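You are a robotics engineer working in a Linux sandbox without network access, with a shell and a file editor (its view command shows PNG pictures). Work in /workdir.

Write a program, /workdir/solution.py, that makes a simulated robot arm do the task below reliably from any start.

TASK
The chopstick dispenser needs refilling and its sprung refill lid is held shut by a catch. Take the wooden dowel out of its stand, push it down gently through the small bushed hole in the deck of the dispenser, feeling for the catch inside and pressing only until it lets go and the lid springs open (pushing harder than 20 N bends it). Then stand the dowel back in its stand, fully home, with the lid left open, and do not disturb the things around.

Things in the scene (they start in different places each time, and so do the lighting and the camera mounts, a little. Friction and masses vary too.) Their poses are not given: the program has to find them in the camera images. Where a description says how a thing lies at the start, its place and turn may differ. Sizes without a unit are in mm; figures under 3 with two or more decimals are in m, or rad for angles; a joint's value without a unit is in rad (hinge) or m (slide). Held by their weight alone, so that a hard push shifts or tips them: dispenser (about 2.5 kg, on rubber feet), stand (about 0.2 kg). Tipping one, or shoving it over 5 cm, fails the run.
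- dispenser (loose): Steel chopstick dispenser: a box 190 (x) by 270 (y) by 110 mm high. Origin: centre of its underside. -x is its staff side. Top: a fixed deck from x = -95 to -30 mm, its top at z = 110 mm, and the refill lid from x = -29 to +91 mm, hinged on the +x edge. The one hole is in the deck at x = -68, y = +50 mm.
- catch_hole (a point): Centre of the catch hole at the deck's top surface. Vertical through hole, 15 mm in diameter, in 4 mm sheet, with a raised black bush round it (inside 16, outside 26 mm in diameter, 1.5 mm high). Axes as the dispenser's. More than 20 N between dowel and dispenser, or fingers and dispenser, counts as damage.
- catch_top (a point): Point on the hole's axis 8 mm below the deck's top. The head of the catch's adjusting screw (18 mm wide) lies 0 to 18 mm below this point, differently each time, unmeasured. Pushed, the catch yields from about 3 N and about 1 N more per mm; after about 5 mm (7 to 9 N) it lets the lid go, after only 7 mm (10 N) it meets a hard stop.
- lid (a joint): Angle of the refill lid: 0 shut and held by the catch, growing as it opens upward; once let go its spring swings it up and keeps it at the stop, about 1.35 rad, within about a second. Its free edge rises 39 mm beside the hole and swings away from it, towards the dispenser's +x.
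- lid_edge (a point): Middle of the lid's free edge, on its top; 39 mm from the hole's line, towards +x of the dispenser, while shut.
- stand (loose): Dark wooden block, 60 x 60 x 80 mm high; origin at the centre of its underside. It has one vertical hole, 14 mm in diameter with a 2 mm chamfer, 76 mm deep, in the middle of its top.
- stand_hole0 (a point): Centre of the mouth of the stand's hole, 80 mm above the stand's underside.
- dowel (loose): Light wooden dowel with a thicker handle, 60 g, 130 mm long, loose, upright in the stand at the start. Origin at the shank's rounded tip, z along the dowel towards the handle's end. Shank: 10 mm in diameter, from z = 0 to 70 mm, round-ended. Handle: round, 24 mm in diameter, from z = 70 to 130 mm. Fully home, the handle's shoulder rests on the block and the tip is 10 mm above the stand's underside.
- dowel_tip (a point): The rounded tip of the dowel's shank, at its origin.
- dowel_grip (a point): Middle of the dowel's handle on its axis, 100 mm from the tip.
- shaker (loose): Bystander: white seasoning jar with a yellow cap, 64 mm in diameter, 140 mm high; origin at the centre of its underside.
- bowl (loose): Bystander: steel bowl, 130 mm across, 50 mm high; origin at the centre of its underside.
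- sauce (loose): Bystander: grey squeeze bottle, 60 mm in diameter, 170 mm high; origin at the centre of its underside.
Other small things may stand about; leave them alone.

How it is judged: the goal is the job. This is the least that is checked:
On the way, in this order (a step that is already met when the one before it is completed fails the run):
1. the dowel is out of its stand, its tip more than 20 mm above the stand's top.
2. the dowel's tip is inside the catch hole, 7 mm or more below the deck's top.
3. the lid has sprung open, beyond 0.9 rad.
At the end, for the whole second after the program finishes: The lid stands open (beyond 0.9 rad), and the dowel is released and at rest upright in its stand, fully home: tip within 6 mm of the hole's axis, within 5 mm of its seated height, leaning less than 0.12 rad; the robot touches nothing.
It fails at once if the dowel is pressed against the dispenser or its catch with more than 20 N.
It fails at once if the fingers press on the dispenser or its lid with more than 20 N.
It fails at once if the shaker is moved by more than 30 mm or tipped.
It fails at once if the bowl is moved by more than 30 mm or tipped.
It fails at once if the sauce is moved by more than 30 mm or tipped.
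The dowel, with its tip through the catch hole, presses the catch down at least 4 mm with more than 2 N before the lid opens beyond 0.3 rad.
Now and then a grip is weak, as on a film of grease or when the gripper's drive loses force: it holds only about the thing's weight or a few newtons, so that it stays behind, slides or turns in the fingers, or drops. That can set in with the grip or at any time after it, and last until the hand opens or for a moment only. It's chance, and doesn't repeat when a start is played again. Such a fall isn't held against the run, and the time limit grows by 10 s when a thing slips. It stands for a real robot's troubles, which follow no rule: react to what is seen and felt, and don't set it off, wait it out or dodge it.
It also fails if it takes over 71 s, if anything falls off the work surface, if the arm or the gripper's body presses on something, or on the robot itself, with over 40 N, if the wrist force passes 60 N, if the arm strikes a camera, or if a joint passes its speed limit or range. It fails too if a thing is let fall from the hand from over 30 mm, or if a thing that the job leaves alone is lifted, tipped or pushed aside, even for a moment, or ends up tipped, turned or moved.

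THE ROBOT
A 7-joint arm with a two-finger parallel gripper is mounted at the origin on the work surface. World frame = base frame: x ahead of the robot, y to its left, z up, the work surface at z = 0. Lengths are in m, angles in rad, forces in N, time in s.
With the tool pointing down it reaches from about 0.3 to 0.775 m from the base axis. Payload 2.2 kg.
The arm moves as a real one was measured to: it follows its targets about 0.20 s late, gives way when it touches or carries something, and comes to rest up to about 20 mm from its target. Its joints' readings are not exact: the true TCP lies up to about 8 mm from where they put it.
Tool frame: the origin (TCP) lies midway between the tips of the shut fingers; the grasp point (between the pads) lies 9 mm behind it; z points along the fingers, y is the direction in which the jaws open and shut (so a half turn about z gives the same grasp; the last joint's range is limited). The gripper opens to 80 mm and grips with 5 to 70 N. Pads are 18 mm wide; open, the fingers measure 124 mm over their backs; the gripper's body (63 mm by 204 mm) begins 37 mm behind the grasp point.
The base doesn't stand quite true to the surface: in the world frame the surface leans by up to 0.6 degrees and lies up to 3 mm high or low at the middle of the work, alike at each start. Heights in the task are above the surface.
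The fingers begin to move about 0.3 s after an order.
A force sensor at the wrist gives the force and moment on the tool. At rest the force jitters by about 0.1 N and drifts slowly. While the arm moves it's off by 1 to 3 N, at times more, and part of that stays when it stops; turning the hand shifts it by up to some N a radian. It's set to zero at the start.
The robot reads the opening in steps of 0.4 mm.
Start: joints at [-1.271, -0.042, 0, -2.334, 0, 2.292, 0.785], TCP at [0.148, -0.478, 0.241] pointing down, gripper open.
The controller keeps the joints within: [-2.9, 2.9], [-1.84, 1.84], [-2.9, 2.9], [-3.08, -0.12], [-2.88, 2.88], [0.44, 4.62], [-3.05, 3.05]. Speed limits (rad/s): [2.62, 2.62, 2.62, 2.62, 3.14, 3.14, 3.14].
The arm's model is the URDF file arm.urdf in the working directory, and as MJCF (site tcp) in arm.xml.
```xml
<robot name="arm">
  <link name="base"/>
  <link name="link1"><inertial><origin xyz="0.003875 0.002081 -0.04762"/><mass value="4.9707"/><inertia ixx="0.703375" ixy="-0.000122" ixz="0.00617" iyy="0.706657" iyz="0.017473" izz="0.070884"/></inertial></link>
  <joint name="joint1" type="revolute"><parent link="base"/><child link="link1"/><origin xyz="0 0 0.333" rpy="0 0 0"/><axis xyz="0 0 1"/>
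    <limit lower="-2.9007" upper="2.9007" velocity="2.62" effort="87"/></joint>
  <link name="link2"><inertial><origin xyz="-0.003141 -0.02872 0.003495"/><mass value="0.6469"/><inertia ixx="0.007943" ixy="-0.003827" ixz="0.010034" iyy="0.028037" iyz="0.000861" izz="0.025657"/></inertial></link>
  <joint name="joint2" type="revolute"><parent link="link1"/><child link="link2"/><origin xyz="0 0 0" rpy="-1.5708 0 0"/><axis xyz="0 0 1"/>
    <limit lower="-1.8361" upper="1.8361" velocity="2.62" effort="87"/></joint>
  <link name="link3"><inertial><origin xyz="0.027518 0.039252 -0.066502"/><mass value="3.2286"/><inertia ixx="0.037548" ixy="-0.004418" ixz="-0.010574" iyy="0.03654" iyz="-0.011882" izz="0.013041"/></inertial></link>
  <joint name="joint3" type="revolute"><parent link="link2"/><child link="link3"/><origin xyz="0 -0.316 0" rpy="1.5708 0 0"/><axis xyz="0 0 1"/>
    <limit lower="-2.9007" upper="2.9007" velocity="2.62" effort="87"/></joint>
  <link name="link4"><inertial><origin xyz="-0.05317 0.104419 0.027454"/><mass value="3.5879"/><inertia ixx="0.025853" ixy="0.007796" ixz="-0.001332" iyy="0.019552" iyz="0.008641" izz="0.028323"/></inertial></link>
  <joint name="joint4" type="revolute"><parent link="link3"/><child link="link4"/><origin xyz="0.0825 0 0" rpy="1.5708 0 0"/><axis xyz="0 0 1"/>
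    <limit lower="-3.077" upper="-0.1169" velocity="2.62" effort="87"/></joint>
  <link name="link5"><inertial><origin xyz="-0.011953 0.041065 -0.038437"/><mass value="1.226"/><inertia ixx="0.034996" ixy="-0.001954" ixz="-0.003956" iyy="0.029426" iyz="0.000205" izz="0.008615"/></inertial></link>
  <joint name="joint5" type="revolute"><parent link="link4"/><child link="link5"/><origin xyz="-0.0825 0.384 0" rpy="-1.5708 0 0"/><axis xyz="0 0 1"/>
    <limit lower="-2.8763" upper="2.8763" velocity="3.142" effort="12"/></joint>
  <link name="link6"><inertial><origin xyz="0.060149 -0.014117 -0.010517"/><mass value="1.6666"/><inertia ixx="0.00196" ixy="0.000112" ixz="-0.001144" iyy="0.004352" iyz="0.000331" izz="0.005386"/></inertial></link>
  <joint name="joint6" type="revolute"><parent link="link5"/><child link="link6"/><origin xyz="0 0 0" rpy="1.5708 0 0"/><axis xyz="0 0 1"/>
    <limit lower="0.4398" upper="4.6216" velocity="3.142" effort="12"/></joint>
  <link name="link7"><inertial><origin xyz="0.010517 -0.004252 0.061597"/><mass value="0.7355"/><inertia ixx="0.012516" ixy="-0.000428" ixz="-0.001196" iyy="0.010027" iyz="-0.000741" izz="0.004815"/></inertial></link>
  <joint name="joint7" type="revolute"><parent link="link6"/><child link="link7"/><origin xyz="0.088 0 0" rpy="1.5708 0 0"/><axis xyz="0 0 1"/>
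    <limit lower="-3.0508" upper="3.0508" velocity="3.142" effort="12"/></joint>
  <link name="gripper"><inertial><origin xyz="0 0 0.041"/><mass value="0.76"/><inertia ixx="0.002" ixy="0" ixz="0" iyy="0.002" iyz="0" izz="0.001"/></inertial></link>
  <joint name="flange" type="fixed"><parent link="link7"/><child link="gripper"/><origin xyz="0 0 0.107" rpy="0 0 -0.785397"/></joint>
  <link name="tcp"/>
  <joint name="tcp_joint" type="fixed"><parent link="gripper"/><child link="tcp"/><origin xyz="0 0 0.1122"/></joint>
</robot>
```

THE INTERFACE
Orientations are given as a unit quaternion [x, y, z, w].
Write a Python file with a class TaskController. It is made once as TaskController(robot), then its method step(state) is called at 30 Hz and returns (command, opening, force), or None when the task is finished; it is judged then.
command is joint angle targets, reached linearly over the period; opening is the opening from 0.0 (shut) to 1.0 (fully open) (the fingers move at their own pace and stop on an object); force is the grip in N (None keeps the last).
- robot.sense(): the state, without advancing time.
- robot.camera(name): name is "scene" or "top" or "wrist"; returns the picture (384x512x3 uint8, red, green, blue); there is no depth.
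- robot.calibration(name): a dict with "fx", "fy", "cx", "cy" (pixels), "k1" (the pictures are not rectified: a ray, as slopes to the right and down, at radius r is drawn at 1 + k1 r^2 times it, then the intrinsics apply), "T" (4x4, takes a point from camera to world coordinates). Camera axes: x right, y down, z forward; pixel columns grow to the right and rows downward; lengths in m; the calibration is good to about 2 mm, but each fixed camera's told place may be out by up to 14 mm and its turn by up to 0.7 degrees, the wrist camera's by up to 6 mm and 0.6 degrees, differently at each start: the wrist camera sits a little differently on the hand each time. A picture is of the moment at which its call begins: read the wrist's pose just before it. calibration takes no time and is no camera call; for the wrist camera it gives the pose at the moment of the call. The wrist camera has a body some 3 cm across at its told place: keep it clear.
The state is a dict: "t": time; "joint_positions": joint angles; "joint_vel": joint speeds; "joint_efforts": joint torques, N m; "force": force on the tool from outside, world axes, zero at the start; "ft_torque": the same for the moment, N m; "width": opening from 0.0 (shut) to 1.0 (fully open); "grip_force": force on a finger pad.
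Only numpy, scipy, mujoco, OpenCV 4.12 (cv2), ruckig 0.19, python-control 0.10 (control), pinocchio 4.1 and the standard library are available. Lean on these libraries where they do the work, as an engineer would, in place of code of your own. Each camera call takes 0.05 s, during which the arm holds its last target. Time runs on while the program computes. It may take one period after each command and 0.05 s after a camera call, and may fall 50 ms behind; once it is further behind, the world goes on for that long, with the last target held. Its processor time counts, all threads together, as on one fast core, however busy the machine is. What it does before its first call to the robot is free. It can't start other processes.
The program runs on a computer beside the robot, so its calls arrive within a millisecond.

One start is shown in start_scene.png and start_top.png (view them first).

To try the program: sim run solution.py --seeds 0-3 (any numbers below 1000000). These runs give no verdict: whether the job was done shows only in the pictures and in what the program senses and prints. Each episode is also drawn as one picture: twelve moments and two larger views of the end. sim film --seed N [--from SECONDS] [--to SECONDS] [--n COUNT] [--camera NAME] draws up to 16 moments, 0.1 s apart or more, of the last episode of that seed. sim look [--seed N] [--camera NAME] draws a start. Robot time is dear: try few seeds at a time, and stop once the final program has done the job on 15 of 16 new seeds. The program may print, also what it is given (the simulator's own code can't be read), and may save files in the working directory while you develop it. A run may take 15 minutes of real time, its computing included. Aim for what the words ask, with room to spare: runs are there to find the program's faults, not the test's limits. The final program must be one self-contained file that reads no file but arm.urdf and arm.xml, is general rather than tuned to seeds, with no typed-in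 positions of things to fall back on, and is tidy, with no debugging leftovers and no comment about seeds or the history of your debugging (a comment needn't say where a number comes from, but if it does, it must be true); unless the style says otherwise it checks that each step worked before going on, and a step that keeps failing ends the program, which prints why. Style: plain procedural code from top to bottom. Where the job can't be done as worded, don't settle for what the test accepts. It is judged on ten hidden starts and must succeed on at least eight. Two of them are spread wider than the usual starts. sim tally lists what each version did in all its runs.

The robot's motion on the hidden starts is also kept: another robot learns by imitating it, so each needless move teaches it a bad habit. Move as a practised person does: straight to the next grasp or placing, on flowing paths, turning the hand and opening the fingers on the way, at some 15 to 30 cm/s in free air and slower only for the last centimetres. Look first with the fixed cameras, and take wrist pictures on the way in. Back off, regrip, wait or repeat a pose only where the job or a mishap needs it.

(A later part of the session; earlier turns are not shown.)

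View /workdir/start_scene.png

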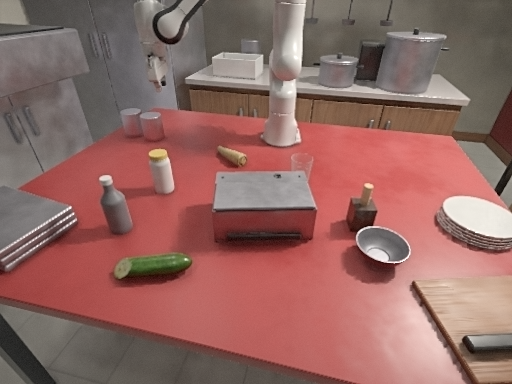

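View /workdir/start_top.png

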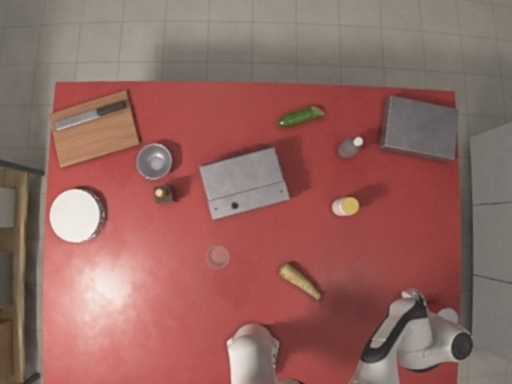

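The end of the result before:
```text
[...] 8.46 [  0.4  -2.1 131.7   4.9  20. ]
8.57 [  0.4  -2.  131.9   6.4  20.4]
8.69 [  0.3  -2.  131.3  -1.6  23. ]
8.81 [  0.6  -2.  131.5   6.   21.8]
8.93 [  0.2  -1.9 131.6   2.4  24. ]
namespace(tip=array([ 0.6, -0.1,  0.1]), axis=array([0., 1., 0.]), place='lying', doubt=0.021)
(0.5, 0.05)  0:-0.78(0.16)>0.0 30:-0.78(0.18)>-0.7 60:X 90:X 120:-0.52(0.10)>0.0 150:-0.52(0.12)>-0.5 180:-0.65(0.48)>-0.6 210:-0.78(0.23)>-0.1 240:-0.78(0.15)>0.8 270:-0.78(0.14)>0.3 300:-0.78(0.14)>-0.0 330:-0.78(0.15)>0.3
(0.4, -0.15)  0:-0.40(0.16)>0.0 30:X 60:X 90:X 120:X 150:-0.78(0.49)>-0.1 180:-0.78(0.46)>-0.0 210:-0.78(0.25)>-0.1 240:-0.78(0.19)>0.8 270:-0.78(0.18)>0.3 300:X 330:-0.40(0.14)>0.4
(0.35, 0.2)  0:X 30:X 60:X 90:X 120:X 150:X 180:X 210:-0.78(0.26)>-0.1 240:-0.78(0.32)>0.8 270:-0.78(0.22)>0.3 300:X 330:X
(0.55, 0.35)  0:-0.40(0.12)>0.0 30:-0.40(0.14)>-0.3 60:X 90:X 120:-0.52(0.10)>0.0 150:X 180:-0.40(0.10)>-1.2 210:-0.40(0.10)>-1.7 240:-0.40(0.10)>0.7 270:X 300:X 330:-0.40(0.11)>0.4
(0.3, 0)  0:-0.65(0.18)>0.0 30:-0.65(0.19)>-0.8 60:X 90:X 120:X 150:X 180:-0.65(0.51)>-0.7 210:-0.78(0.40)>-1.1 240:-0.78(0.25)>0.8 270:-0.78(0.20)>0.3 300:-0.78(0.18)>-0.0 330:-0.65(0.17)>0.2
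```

```bash
cd /workdir; python3 - <<'E'
import sys;sys.path.insert(0,'dev');from ed import *
between("def solve_joints","def round_the_base",'''def solve_joints(position, angles, q):
    """Joints near q for a tool pose; the spare freedom keeps the elbow upright and the wrist off its limit."""
    axes = hand_axes(angles)
    for _ in range(15):
        pose, jacobian = kinematics(q)
        error = np.r_[position - pose[:3, 3], Rotation.from_matrix(axes @ pose[:3, :3].T).as_rotvec()]
        unwanted = q - [0, 0, 0, 0, 0, 0, np.clip(q[6], -2.6, 2.6)]
        weight = 1e-5 * np.diag([0, 0, 1, 0, 1, 0, 10 * (abs(q[6]) > 2.6)])
        change = np.linalg.solve(jacobian.T @ jacobian + weight + 1e-5 * np.eye(7),
                                 jacobian.T @ error - weight @ unwanted)
        q = np.clip(q + np.clip(change, -0.3, 0.3), JOINT_LOW, JOINT_HIGH)
        if np.abs(change).max() < 1e-6:
            break
    return q


''')
between("    ranked = []","def travel_height",'''    ranked = []
    for option in options:
        position = point - hand_axes(option) @ offset
        room = clearance(columns, balls, position, option)
        for yaw in option[0] + 2 * np.pi * np.arange(-1, 2):
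            if room > 0 and -2.8 < yaw - bearing < 4.2:
                ranked.append((100 * max(ROOM - room, 0) + abs(yaw - preferred_yaw), position, np.r_[yaw, option[1:]]))
    for _, position, angles in sorted(ranked, key=lambda entry: entry[0]):
        if can_reach(arm, position, angles):
            return angles
    raise Failure("the hand has no room at %s" % np.round(point, 3))


def can_reach(arm, position, angles):
    """Whether the joints get to a pose within their limits and without a sudden swing on the way."""
    q, start = arm.q, along(arm.across, arm.clock)[0]
    for way in np.linspace(np.r_[start[:2], planned_height(arm), start[2:]], np.r_[position, angles], 16)[1:]:
        before, q = q, solve_joints(np.r_[round_the_base(way[:2]), way[2]], way[3:], q)
        if np.abs(q - before).max() > 0.45:
            return False
    pose = kinematics(q)[0]
    return (np.linalg.norm(pose[:3, 3] - np.r_[round_the_base(position[:2]), position[2]]) < 0.002
            and np.abs(pose[:3, :3] - hand_axes(angles)).max() < 0.01)


''')
rep("def fit_outline(view, layer, outline, start, prior, spread):","def fit_outline(view, layer, outline, start, prior, spread, first_reach=6):")
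rep("for reach in (6, 3, 3):","for reach in (first_reach, first_reach / 2, 3):")
rep("for tolerance in (4.0, 2.0, 1.5, 1.0, 1.0):","for tolerance in (max(reach, 4.0), max(reach / 2, 2.0), 1.5, 1.0, 1.0):")
rep('''        other, other_quality = fit_outline(view, view.wood_by_hue, outline, start, start * [1, 0, 1, 1, 0], spread)
''','''        loose = spread if low else [0.004, 0.001, 0.01, 0.1, 0.015]
        other, other_quality = fit_outline(view, view.wood_by_hue, outline, start, start * [1, 0, 1, 1, 0], loose, 12)
''')
save()
E
sed -i 's/def fit(view,layer,outline,start,prior,spread):/def fit(view,layer,outline,start,prior,spread,*a):/; s/x,q=fo(view,layer,outline,start,prior,spread)/x,q=fo(view,layer,outline,start,prior,spread,*a)/' dev/rec.py
python3 dev/t3.py
```

```text
6.99 [  1.7  -0.6 128.8  10.3  20.5]
7.11 [  0.4  -2.2 131.3   3.8  19.5]
7.33 [  0.4  -2.1 131.7   4.8  20.4]
7.54 [ -4.   -0.7 129.6 -95.7  50.8]
7.76 [ -3.5  -1.3 128.5 -89.7  42.4]
7.88 [ -3.7  -1.3 129.5 -90.1  43.2]
7.99 [ -3.6  -1.2 129.1 -95.7  45.5]
8.11 [ -3.2  -1.2 128.1 -97.4  48.3]
8.22 [ -3.5  -1.1 128.9 -97.2  48.7]
8.34 [ -3.8  -1.2 129.5 -94.5  45. ]
8.46 [ -3.6  -1.1 129.5 -89.3  46. ]
8.57 [ -3.7  -1.1 129.7 -91.6  47.2]
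8.69 [ -3.5  -1.1 129.4 -85.9  45.3]
8.81 [ -3.5  -1.1 129.6 -86.9  45.5]
8.93 [ -3.7  -1.  130.1 -85.7  45.6]
namespace(tip=array([ 0.6, -0.1,  0.1]), axis=array([0., 1., 0.]), place='lying', doubt=0.021)
(0.5, 0.05)  0:-0.78(0.16)>0.0 30:-0.78(0.18)>0.0 60:-0.40(0.23)>-0.0 90:-0.52(0.25)>-0.0 120:-0.40(0.13)>-0.2 150:-0.52(0.12)>-0.5 180:-0.65(0.17)>-0.6 210:-0.78(0.25)>1.8 240:-0.78(0.15)>1.0 270:-0.78(0.14)>0.4 300:-0.78(0.14)>-0.0 330:-0.78(0.15)>0.3
(0.4, -0.15)  0:-0.40(0.16)>0.0 30:-0.40(0.21)>0.0 60:X 90:X 120:X 150:-0.52(0.12)>-0.5 180:-0.52(0.17)>-1.0 210:-0.78(0.26) 210:X 240:X 270:-0.78(0.17)>0.3 300:X 330:-0.40(0.14)>0.4
(0.35, 0.2)  0:X 30:X 60:X 90:X 120:X 150:X 180:X 210:-0.78(0.10)>-0.1 240:X 270:-0.78(0.21)>0.3 300:X 330:X
(0.55, 0.35)  0:-0.40(0.12)>0.0 30:-0.40(0.13)>-0.2 60:X 90:X 120:-0.78(0.12)>0.0 150:X 180:-0.40(0.10)>-1.2 210:-0.40(0.10)>-1.7 240:-0.40(0.10)>-2.3 270:X 300:X 330:-0.40(0.10)>0.4
(0.3, 0)  0:-0.65(0.18)>0.0 30:-0.65(0.19)>-0.1 60:-0.65(0.20)>-0.6 90:X 120:X 150:X 180:-0.65(0.48)>-1.0 210:X 240:-0.65(0.23)>1.9 270:-0.78(0.20)>0.3 300:-0.78(0.18)>-0.0 330:-0.65(0.17)>0.2
```

```bash
cd /workdir; python3 - <<'E'
import sys;sys.path.insert(0,'dev');from ed import *
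rep('''    return np.clip(target, JOINT_LOW, JOINT_HIGH), arm.opening, GRIP_FORCE
''','''    arm.target = np.clip(np.clip(target, arm.target - MAX_JOINT_STEP, arm.target + MAX_JOINT_STEP),
                         JOINT_LOW, JOINT_HIGH)
    return arm.target, arm.opening, GRIP_FORCE
''')
rep("INNER_REACH = 0.35\n","MAX_JOINT_STEP = 2.3 * PERIOD\nINNER_REACH = 0.35\n")
rep("q=q, mount=None","q=q, target=q, mount=None")
rep("    return np.array([yaw, -arm.held[3] if abs(arm.held[3]) > 0.05 else 0.0, 0.0])\n","    lean = arm.held[3:]\n    return np.r_[yaw, -lean * (np.abs(lean) > 0.04)]\n")
save()
E
echo '{"after":"open_lid","delay":1.25,"dur":0.25,"opening":0.35,"force":50}' > dev/inject.txt; sim run dev/rec.py --seeds 105 | grep -v drawn
echo '{"after":"open_lid","delay":0.95,"dur":0.35,"opening":0.36,"force":50}' > dev/inject.txt; sim run dev/rec.py --seeds 1,16 | grep -v drawn
```

```text
seed 105: ran (34.81 s, 1.54 s of it while the program computed)
  peaks (forces smoothed over 0.04 s; joint_speed as a share of its limit): {'wrist_N': 8.08, 'joint_speed': 0.77}
  printed:
    5.8 s: the dowel has slipped out of the fingers
    Done: the lid is open and the dowel stands home.
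    /workdir/data/run_1799216389525070334 pick_up@0.3 open_lid@3.8 find_dowel@5.8 pick_up@8.9 put_back@12.9 pick_up@19.5 open_lid@22.2 put_back@27.9 withdraw@32.4
1 run
seed 1: ran (9.91 s, 1.48 s of it while the program computed)
  peaks (forces smoothed over 0.04 s; joint_speed as a share of its limit): {'wrist_N': 1.81, 'joint_speed': 0.28}
  printed:
    5.6 s: the dowel has slipped out of the fingers
    Stopped: the hand has no room at [ 0.5 -0.2  0. ].
    /workdir/data/run_1799216401697616972 pick_up@0.3 open_lid@3.8 find_dowel@5.6 pick_up@8.6
seed 16: ran (9.78 s, 1.5 s of it while the program computed)
  peaks (forces smoothed over 0.04 s; joint_speed as a share of its limit): {'wrist_N': 1.91, 'joint_speed': 0.22}
  printed:
    5.4 s: the dowel has slipped out of the fingers
    Stopped: the hand has no room at [ 0.5 -0.2  0. ].
    /workdir/data/run_1799216401972579192 pick_up@0.3 open_lid@3.7 find_dowel@5.4 pick_up@8.5
2 run
```

```bash
cd /workdir; ls -t pics | head -4; python3 dev/show.py 70334; python3 dev/show.py 16972 7 9; cp pics/m1.png pics/a.png;  python3 dev/show.py 79192 7 9; python3 -c "
import cv2,numpy as np
cv2.imwrite('pics/a.png',np.vstack([cv2.imread('pics/a.png')[:384],cv2.imread('pics/m1.png')[:384]]))"; sim film --seed 105 --from 8 --to 23 --n 16
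```

View /workdir/pics/a.png

View /workdir/pics/m0.png

```text
film_66_16.png
film_66_1.png
film_64_105.png
m0.png
picture: /workdir/pics/part_0_105.png
```

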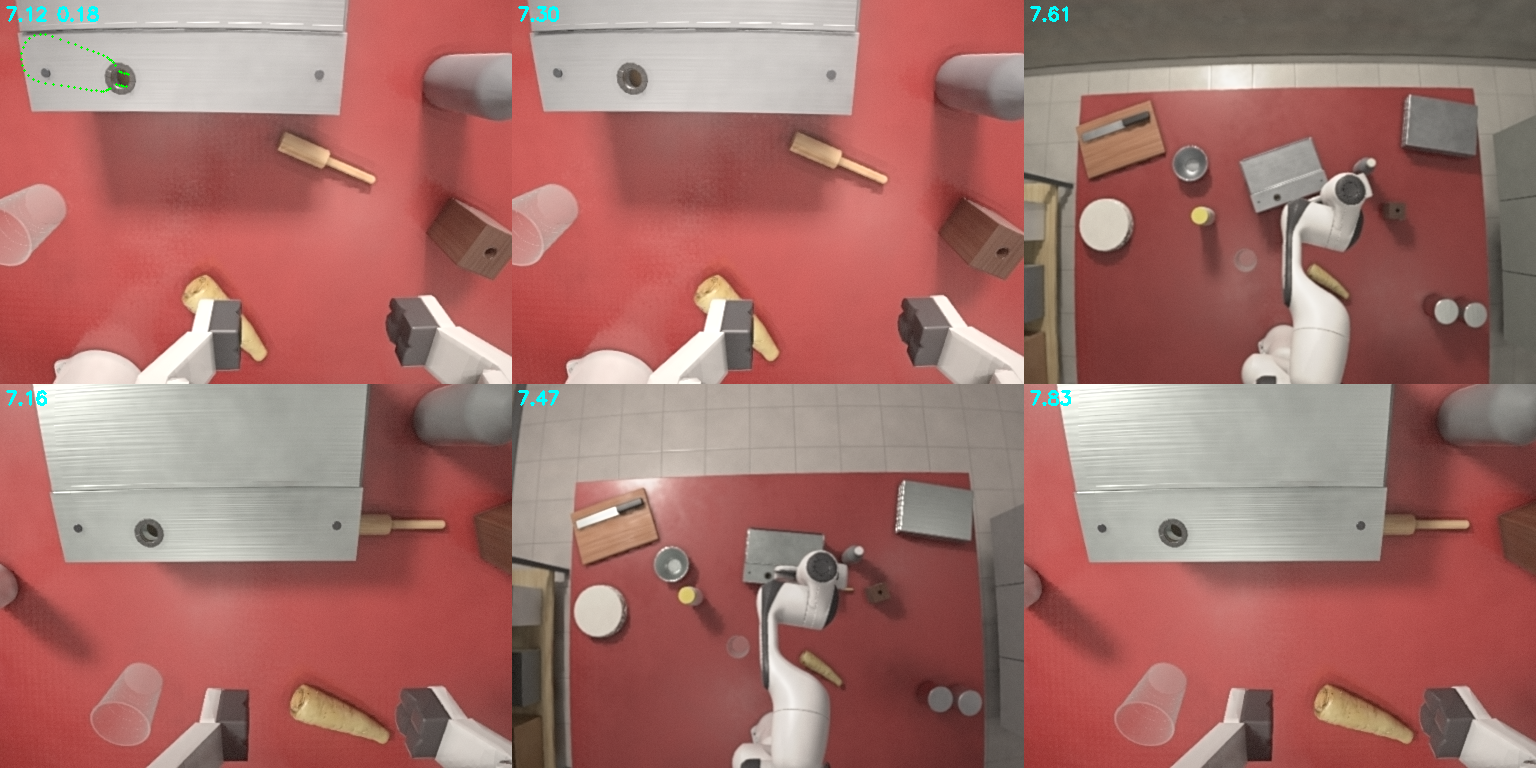

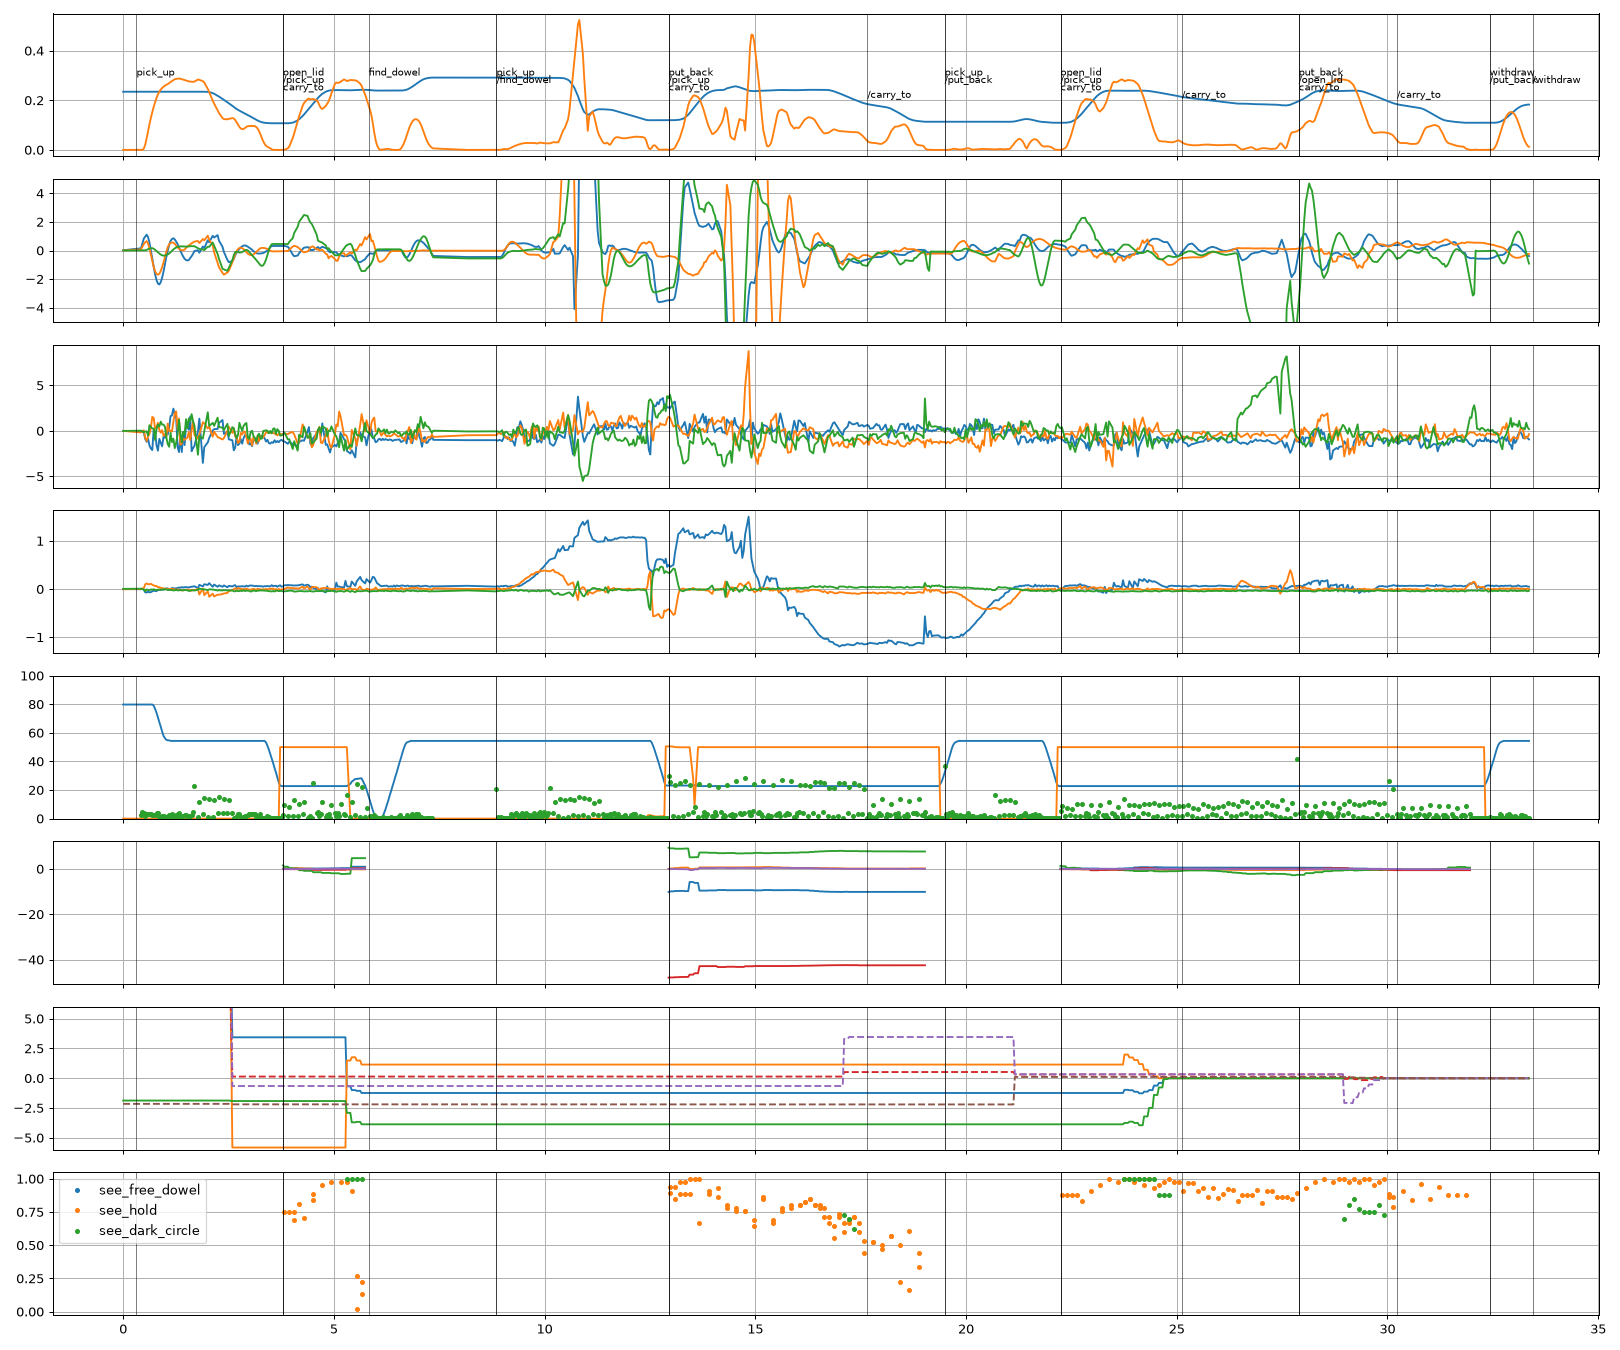

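```bash
cd /workdir; cat > dev/t4.py <<'E'
import sys;sys.path.insert(0,'dev');from show import *
import matplotlib; matplotlib.use('Agg'); import matplotlib.pyplot as plt
R,_=load(sys.argv[1],False);g=lambda k:np.array([l[k] for l in R['log']]);t=g('t');f,a=plt.subplots(2,1,figsize=(16,10),sharex=True)
a[0].plot(g('clock'),g('ref'));a[0].set_prop_cycle(None);a[0].plot(t,g('joint_positions'),':');a[0].legend(list('1234567'));a[1].plot(t,g('goal'));a[0].set_xlim(float(sys.argv[2]),float(sys.argv[3]));plt.savefig('pics/m0.png',dpi=90)
E
python3 dev/t4.py 70334 8 23
```

View /workdir/pics/m0.png

View /workdir/pics/part_0_105.png

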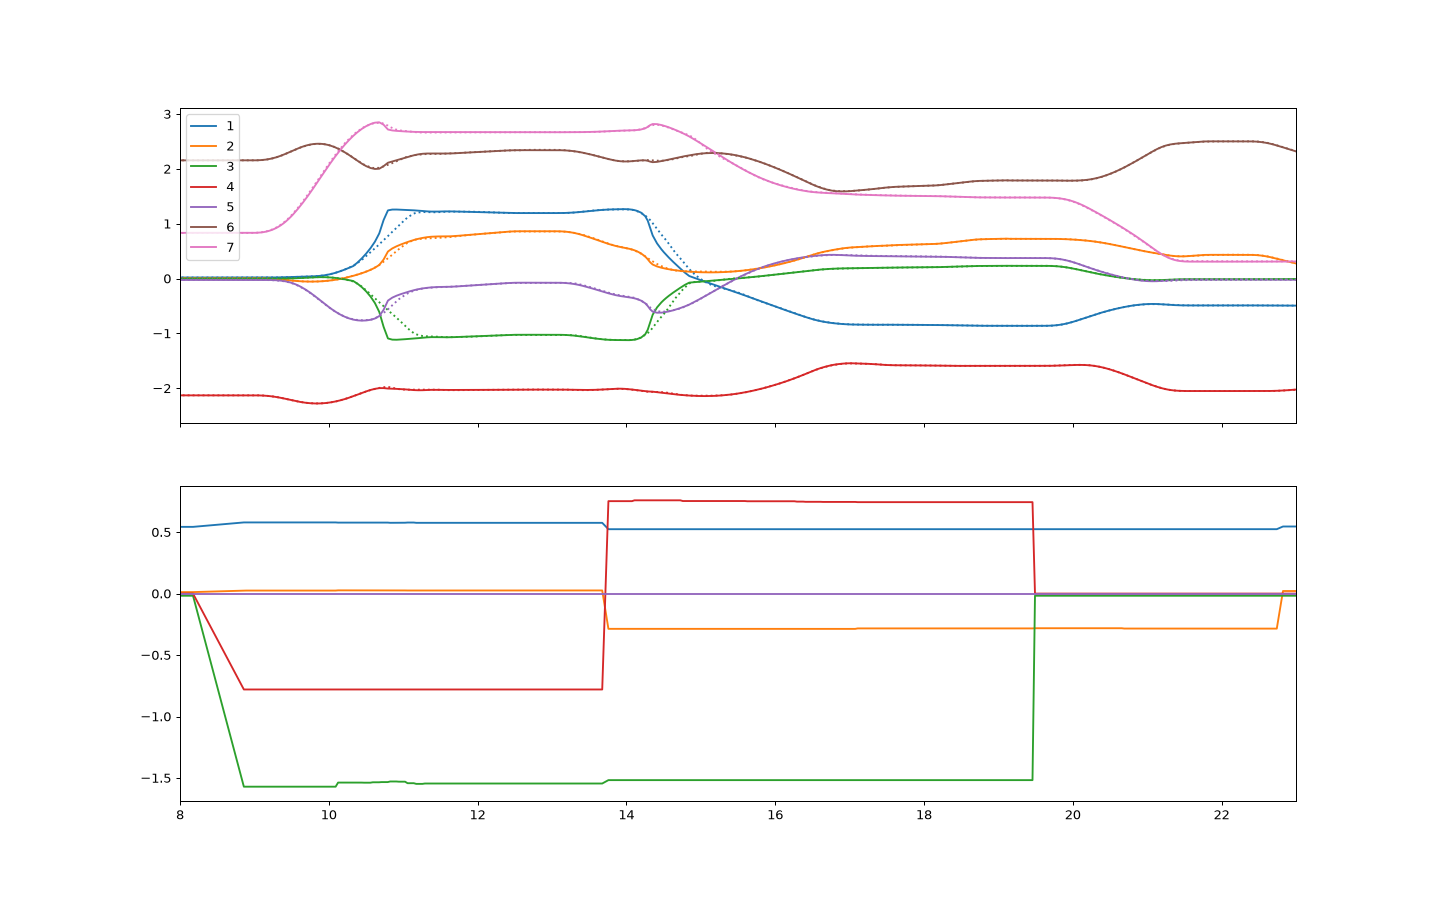

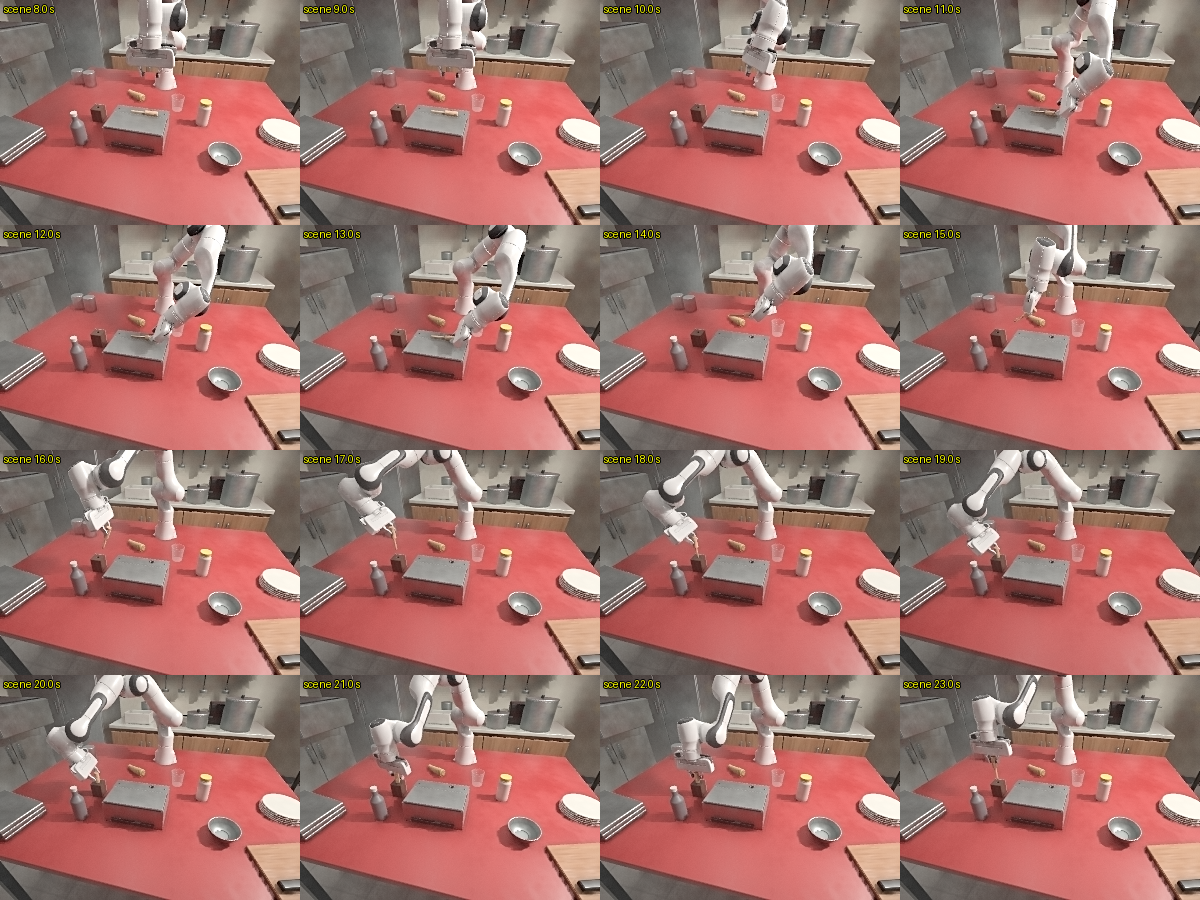

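```bash
cd /workdir; python3 - <<'E'
import sys;sys.path.insert(0,'dev');from ed import *
between("def solve_joints","def round_the_base",'''def solve_joints(position, angles, q):
    """Joints near q for a tool pose; the elbow stays upright unless the hand leans sideways."""
    axes = hand_axes(angles)
    elbow = 1.1 * axes[:2, 2] @ turned(unit(position[:2]), np.pi / 2)
    for _ in range(15):
        pose, jacobian = kinematics(q)
        error = np.r_[position - pose[:3, 3], Rotation.from_matrix(axes @ pose[:3, :3].T).as_rotvec(), elbow - q[2]]
        jacobian = np.vstack([jacobian, np.eye(7)[2]])
        change = np.linalg.solve(jacobian.T @ jacobian + 1e-5 * np.eye(7), jacobian.T @ error)
        q = np.clip(q + np.clip(change, -0.3, 0.3), JOINT_LOW, JOINT_HIGH)
        if np.abs(change).max() < 1e-6:
            break
    return q


''')
between('''    q, start = arm.q, along(arm.across, arm.clock)[0]''','''    pose = kinematics(q)[0]
    return (np.linalg''','''    q, across = arm.q, along(arm.across, arm.clock)[0]
    start, goal = np.r_[across[:2], planned_height(arm), across[2:]], np.r_[position, angles]
    duration = max(np.linalg.norm(goal[:3] - start[:3]) / TRAVEL_SPEED, *np.abs(goal - start)[3:] / TURN_SPEED, 0.5)
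    for way in np.linspace(start, goal, 16)[1:]:
        before, q = q, solve_joints(np.r_[round_the_base(way[:2]), way[2]], way[3:], q)
        if np.abs(q - before).max() > 2.0 * duration / 15:
            return False
''')
rep("[*(TRAVEL_SPEED * share), 1.1, 0.6, 0.6]","[*(TRAVEL_SPEED * share), *TURN_SPEED]")
rep("TRAVEL_SPEED = 0.28\n","TRAVEL_SPEED = 0.28\nTURN_SPEED = np.array([1.0, 0.5, 0.5])\n")
rep('''    if level_distance(goal, arm.pose[:3, 3]) > 0.03 or dowel.place == "lying":
        go_height(arm, max(cruise, planned_height(arm)))
        while planned_height(arm) < cruise - 0.01:
            yield from advance(arm)
''','''    go_height(arm, max(cruise, planned_height(arm)))
    while planned_height(arm) < cruise - 0.01:
        yield from advance(arm)
''')
save()
E
python3 dev/t3.py | tail -5; python3 dev/t2.py | awk '$(NF-1)<0.03 || $(NF-2)!=0'
```

```text
(0.5, 0.05)  0:-0.78(0.16)>-0.5 30:-0.78(0.18)>-1.2 60:X 90:-0.52(0.10)>-0.0 120:X 150:X 180:X 210:X 240:X 270:-0.52(0.10)>0.2 300:-0.78(0.14)>-0.0 330:-0.78(0.15)>0.2
(0.4, -0.15)  0:-0.40(0.15)>-1.1 30:-0.40(0.17)>-4.9 60:X 90:X 120:X 150:X 180:X 210:X 240:X 270:X 300:X 330:-0.40(0.14)>0.3
(0.35, 0.2)  0:X 30:X 60:X 90:X 120:X 150:X 180:X 210:X 240:X 270:X 300:X 330:X
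(0.55, 0.35)  0:-0.40(0.11)>0.2 30:-0.40(0.13)>-0.9 60:X 90:X 120:-0.65(0.11)>0.0 150:X 180:-0.40(0.10)>-1.2 210:-0.40(0.10)>-1.7 240:-0.40(0.10)>0.7 270:X 300:X 330:-0.40(0.10)>-0.5
(0.3, 0)  0:-0.65(0.18)>-0.6 30:-0.65(0.19)>-1.5 60:-0.65(0.20)>-4.8 90:X 120:X 150:X 180:X 210:X 240:X 270:X 300:-0.52(0.15)>-0.2 330:-0.65(0.17)>0.3
Traceback (most recent call last):
  File "/workdir/dev/t2.py", line 11, in <module>
    print(i,'%.2f %.2f'%(t1-t,time.process_time()-t1),w.hole[:2],w.mouth[:2],w.bystanders[:,:2].ravel(),'%.2f %.2f'%(w.box_yaw,an[0]-w.box_yaw),'%.3f %.3f'%(S.clearance(S.obstacles(w),S.hand_balls(a),p,an),z))
                                                                                                                                                                         ~~~~~~~~~~~^^^
TypeError: obstacles() missing 1 required positional argument: 'with_lid'
```

```bash
cd /workdir; python3 - <<'E'
import sys;sys.path.insert(0,'dev');from ed import *
between("    elbow = 1.1","        q = np.clip(q + np.clip(change",'''    posture = np.eye(7)[2] * (axes[:2, 2] @ turned(unit(position[:2]), np.pi / 2))
    weight = 1e-5 * np.diag([0, 0, 1, 0, 1, 0, 0])
    for _ in range(15):
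        pose, jacobian = kinematics(q)
        error = np.r_[position - pose[:3, 3], Rotation.from_matrix(axes @ pose[:3, :3].T).as_rotvec()]
        change = np.linalg.solve(jacobian.T @ jacobian + weight + 1e-5 * np.eye(7),
                                 jacobian.T @ error + weight @ (posture - q))
''')
rep("the elbow stays upright unless the hand leans sideways.","the spare freedom keeps the elbow in the plane that the hand leans in.")
save()
E
sed -i 's/S.obstacles(w)/S.obstacles(w,True)/' dev/t2.py; python3 dev/t3.py | tail -5; python3 dev/t2.py | awk '$(NF-1)<0.03 || $(NF-2)!=0'
```

```text
(0.5, 0.05)  0:-0.78(0.16)>-0.1 30:-0.78(0.18)>-0.6 60:X 90:-0.52(0.10)>-0.0 120:X 150:X 180:-0.40(0.10)>-1.2 210:X 240:X 270:-0.52(0.10)>0.2 300:-0.78(0.14)>-0.0 330:-0.78(0.15)>0.3
(0.4, -0.15)  0:-0.40(0.15)>-0.2 30:-0.40(0.17)>-0.7 60:X 90:X 120:X 150:-0.40(0.10)>-0.7 180:X 210:X 240:X 270:X 300:X 330:-0.40(0.14)>0.4
(0.35, 0.2)  0:X 30:X 60:X 90:X 120:X 150:X 180:X 210:-0.65(0.10)>1.4 240:X 270:X 300:X 330:X
(0.55, 0.35)  0:-0.40(0.11)>-0.1 30:-0.40(0.13)>-0.7 60:X 90:X 120:-0.65(0.10)>0.0 150:X 180:-0.40(0.10)>-1.2 210:-0.40(0.10)>-1.7 240:-0.40(0.10)>0.7 270:X 300:X 330:-0.40(0.10)>0.4
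(0.3, 0)  0:-0.65(0.18)>-0.1 30:-0.65(0.19)>-0.6 60:-0.65(0.20)>-1.1 90:X 120:X 150:X 180:X 210:X 240:X 270:X 300:X 330:-0.65(0.17)>0.2
7 0.24 0.03 [0.468 0.144] [ 0.501 -0.363] [ 0.42   0.297  0.651 -0.363  0.708  0.315] -0.17 0.20 0.025 0.156
23 0.24 0.03 [0.555 0.009] [ 0.591 -0.276] [ 0.489  0.33   0.681 -0.309  0.702  0.309] -0.30 0.40 0.010 0.156
24 0.24 0.03 [0.456 0.111] [ 0.507 -0.315] [ 0.441  0.303  0.642 -0.324  0.678  0.354] 0.00 0.10 0.025 0.156
28 0.24 0.03 [0.459 0.168] [ 0.564 -0.165] [ 0.411  0.294  0.705 -0.3    0.678  0.372] -0.31 -0.20 0.031 0.156
30 0.24 0.03 [0.462 0.   ] [ 0.618 -0.264] [ 0.513  0.267  0.717 -0.306  0.675  0.288] -0.03 2.30 0.027 0.156
33 0.24 0.03 [0.477 0.078] [ 0.516 -0.228] [ 0.495  0.327  0.651 -0.288  0.627  0.384] -0.17 0.20 0.031 0.156
38 0.24 0.03 [0.432 0.039] [0.468 0.204] [ 0.504 -0.315  0.699 -0.321  0.705  0.336] 0.09 0.00 0.028 0.156
```

```bash
cd /workdir; python3 - <<'E'
import sys;sys.path.insert(0,'dev');from ed import *
between("        if can_reach(arm, position, angles):","def travel_height",'''        arm.pace = pace_to(arm, position, angles)
        if arm.pace > 0.35:
            return angles
    arm.pace = 1.0
    raise Failure("the hand has no room at %s" % np.round(point, 3))


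def pace_to(arm, position, angles):
    """The share of the usual speed at which the joints can go to a pose; 0 if they cannot get there."""
    q, across = arm.q, along(arm.across, arm.clock)[0]
    start, goal = np.r_[across[:2], planned_height(arm), across[2:]], np.r_[position, angles]
    duration = max(np.linalg.norm(goal[:3] - start[:3]) / TRAVEL_SPEED, *np.abs(goal - start)[3:] / TURN_SPEED, 0.5)
    fastest = 0.0
    for way in np.linspace(start, goal, 21)[1:]:
        place = np.r_[round_the_base(way[:2]), way[2]]
        before, q = q, solve_joints(place, way[3:], q)
        fastest = max(fastest, np.abs(q - before).max() * 20 / duration)
    pose = kinematics(q)[0]
    if np.linalg.norm(pose[:3, 3] - place) > 0.002 or np.abs(pose[:3, :3] - hand_axes(angles)).max() > 0.01:
        return 0.0
    return EASY_JOINT_SPEED / max(fastest, EASY_JOINT_SPEED)


''')
rep("MAX_JOINT_STEP = ","EASY_JOINT_SPEED = 1.6\nMAX_JOINT_STEP = ")
rep("[*(TRAVEL_SPEED * share), *TURN_SPEED]","arm.pace * np.r_[TRAVEL_SPEED * share, TURN_SPEED]")
rep("[z], [speed], [0.6]","[z], [min(speed, 0.2 * arm.pace)], [0.6]")
rep("feeling=False, blocked","pace=1.0, feeling=False, blocked")
rep('''room first, then least turning."""''','''room first, then least turning.

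    Also sets the pace for the way there.
    """''')
save()
E
python3 dev/t3.py | tail -5; rm dev/inject.txt;  sim run dev/rec.py --seeds 106-113 | grep -v drawn; python3 dev/sum.py 8
```

```text
(0.5, 0.05)  0:-0.78(0.16)>-0.1 30:-0.78(0.18)>-0.6 60:X 90:-0.65(0.11)>-0.0 120:-0.40(0.10)>-0.2 150:X 180:-0.52(0.10)>-1.0 210:-0.78(0.29) 210:X 240:-0.40(0.16)>1.9 270:-0.65(0.30)>0.3 300:-0.78(0.14)>-0.0 330:-0.78(0.15)>0.3
(0.4, -0.15)  0:-0.40(0.15)>-0.2 30:-0.40(0.17)>-0.7 60:X 90:X 120:X 150:-0.52(0.10)>-0.5 180:-0.52(0.15)>-1.0 210:-0.78(0.27) 210:X 240:X 270:-0.52(0.16)>0.2 300:X 330:-0.40(0.14)>0.4
(0.35, 0.2)  0:X 30:X 60:X 90:X 120:X 150:X 180:X 210:-0.78(0.10)>-0.1 240:X 270:X 300:X 330:X
(0.55, 0.35)  0:-0.40(0.11)>-0.1 30:-0.40(0.13)>-0.7 60:X 90:X 120:-0.78(0.12)>0.0 150:X 180:-0.40(0.10)>-1.2 210:-0.40(0.10)>-1.7 240:-0.40(0.10)>1.9 270:X 300:X 330:-0.40(0.10)>0.4
(0.3, 0)  0:-0.65(0.18)>-0.1 30:-0.65(0.19)>-0.6 60:-0.65(0.20)>-1.1 90:X 120:X 150:X 180:-0.65(0.47)>-0.7 210:X 240:-0.52(0.20) 240:X 270:X 300:-0.65(0.43)>-0.1 330:-0.65(0.17)>0.2
seed 106: ran (18.52 s, 0.45 s of it while the program computed)
  peaks (forces smoothed over 0.04 s; joint_speed as a share of its limit): {'wrist_N': 8.13, 'joint_speed': 0.34}
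  printed:
    Done: the lid is open and the dowel stands home.
    /workdir/data/run_1799216579567876709 pick_up@0.3 open_lid@5.7 put_back@11.5 withdraw@16.1
seed 107: ran (15.87 s, 0.38 s of it while the program computed)
  peaks (forces smoothed over 0.04 s; joint_speed as a share of its limit): {'wrist_N': 7.7, 'joint_speed': 0.27}
  printed:
    Done: the lid is open and the dowel stands home.
    /workdir/data/run_1799216575649199630 pick_up@0.3 open_lid@3.7 put_back@9.0 withdraw@13.5
seed 108: ran (16.29 s, 0.31 s of it while the program computed)
  peaks (forces smoothed over 0.04 s; joint_speed as a share of its limit): {'wrist_N': 8.07, 'joint_speed': 0.24}
  printed:
    Done: the lid is open and the dowel stands home.
    /workdir/data/run_1799216576762553419 pick_up@0.3 open_lid@3.8 put_back@9.2 withdraw@14.0
seed 109: ran (17.25 s, 0.3 s of it while the program computed)
  peaks (forces smoothed over 0.04 s; joint_speed as a share of its limit): {'wrist_N': 8.27, 'joint_speed': 0.37}
  printed:
    Done: the lid is open and the dowel stands home.
    /workdir/data/run_1799216578647359918 pick_up@0.3 open_lid@5.2 put_back@10.8 withdraw@14.9
seed 110: ran (16.26 s, 0.39 s of it while the program computed)
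  peaks (forces smoothed over 0.04 s; joint_speed as a share of its limit): {'wrist_N': 8.12, 'joint_speed': 0.39}
  printed:
    Done: the lid is open and the dowel stands home.
    /workdir/data/run_1799216604341040274 pick_up@0.3 open_lid@4.9 put_back@9.9 withdraw@13.9
seed 111: ran (17.42 s, 0.28 s of it while the program computed)
  peaks (forces smoothed over 0.04 s; joint_speed as a share of its limit): {'wrist_N': 8.28, 'joint_speed': 0.29}
  printed:
    Done: the lid is open and the dowel stands home.
    /workdir/data/run_1799216607785051876 pick_up@0.3 open_lid@5.2 put_back@10.4 withdraw@15.1
seed 112: ran (16.77 s, 0.3 s of it while the program computed)
  peaks (forces smoothed over 0.04 s; joint_speed as a share of its limit): {'wrist_N': 8.19, 'joint_speed': 0.34}
  printed:
    Done: the lid is open and the dowel stands home.
    /workdir/data/run_1799216621577174108 pick_up@0.3 open_lid@5.4 put_back@10.6 withdraw@14.5
seed 113: ran (18.26 s, 0.29 s of it while the program computed)
  peaks (forces smoothed over 0.04 s; joint_speed as a share of its limit): {'wrist_N': 8.21, 'joint_speed': 0.22}
  printed:
    4.0 s: the grip is too weak to lift the dowel
    Done: the lid is open and the dowel stands home.
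    /workdir/data/run_1799216611565507580 pick_up@0.3 open_lid@3.8 put_back@4.0 pick_up@4.4 open_lid@5.3 put_back@11.2 withdraw@15.9
8 run
99630 T14.4 h0[ -0.1 106.8] | HOLE h[  1.8  -0.3 100.4 -17.3   6.2] Fz8.8 rub0.3/1.0 deep13.1 ease[-0.1  0. ] | STAND h[  1.3  -0.4 100.7 -23.1   5.6] Fz1.1 rub0.0/0.5 deep63.9 ease[0. 0.] z 111.5 81.0
53419 T14.9 h0[  0.2 106.6] | HOLE h[  0.9   0.  103.1  -3.9   4.1] Fz9.3 rub0.1/1.3 deep19.7 ease[-0.2 -0. ] | STAND h[  0.8  -0.2 102.7  -2.9   1.2] Fz2.5 rub0.3/0.5 deep66.4 ease[0. 0.] z 112.9 80.3
59918 T15.9 h0[  0.1 106.6] | HOLE h[  0.2  -0.3 103.7  -1.3   1.3] Fz9.6 rub0.1/1.5 deep29.6 ease[-0.1 -0.1] | STAND h[ -0.3  -0.2 104.4   1.6   0.8] Fz2.5 rub0.1/0.5 deep67.7 ease[0. 0.] z 112.6 79.9
76709 T17.0 h0[  0.  106.7] | HOLE h[  0.3  -0.3 103.8   0.2   3.9] Fz9.5 rub0.1/1.3 deep30.1 ease[-0.1 -0. ] | STAND h[ -0.3  -0.3 104.9   0.9  -0.2] Fz2.4 rub0.2/0.5 deep67.1 ease[0. 0.] z 112.0 79.5
40274 T14.8 h0[  0.2 106.6] | HOLE h[  0.6  -0.1 103.4   0.2   3.8] Fz9.7 rub0.1/1.3 deep20.6 ease[-0.1 -0. ] | STAND h[ -0.6   0.1 103.6 -18.4   7.7] Fz3.7 rub0.1/0.9 deep69.3 ease[0. 0.] z 112.7 80.0
51876 T16.0 h0[  0.1 106.6] | HOLE h[  0.3  -0.4 103.7  -0.4  -1.3] Fz9.8 rub0.1/1.5 deep16.4 ease[-0.1  0.1] | STAND h[  0.   -0.4 103.9  -1.8  -2.8] Fz2.8 rub0.2/0.4 deep67.6 ease[0. 0.] z 114.0 79.8
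07580 T16.9 h0[  0.1 106.8] h0[  0.2 106.5] | HOLE h[  0.8   0.2 103.9   0.5  -2.1] Fz9.2 rub0.1/1.4 deep29.4 ease[-0.2  0. ] | STAND h[  0.7  -0.  102.7 -18.1   2.3] Fz2.6 rub0.7/0.7 deep66.9 ease[0.1 0.1] z 112.4 80.6
74108 T15.4 h0[  0.3 106.6] | HOLE h[  0.6  -0.4 102.7   9.9  -0.7] Fz9.2 rub0.2/1.8 deep25.1 ease[-0.1  0. ] | STAND h[  1.   -0.5 107.5  10.    0.6] Fz2.0 rub0.1/0.3 deep64.3 ease[0. 0.] z 109.8 79.8
```

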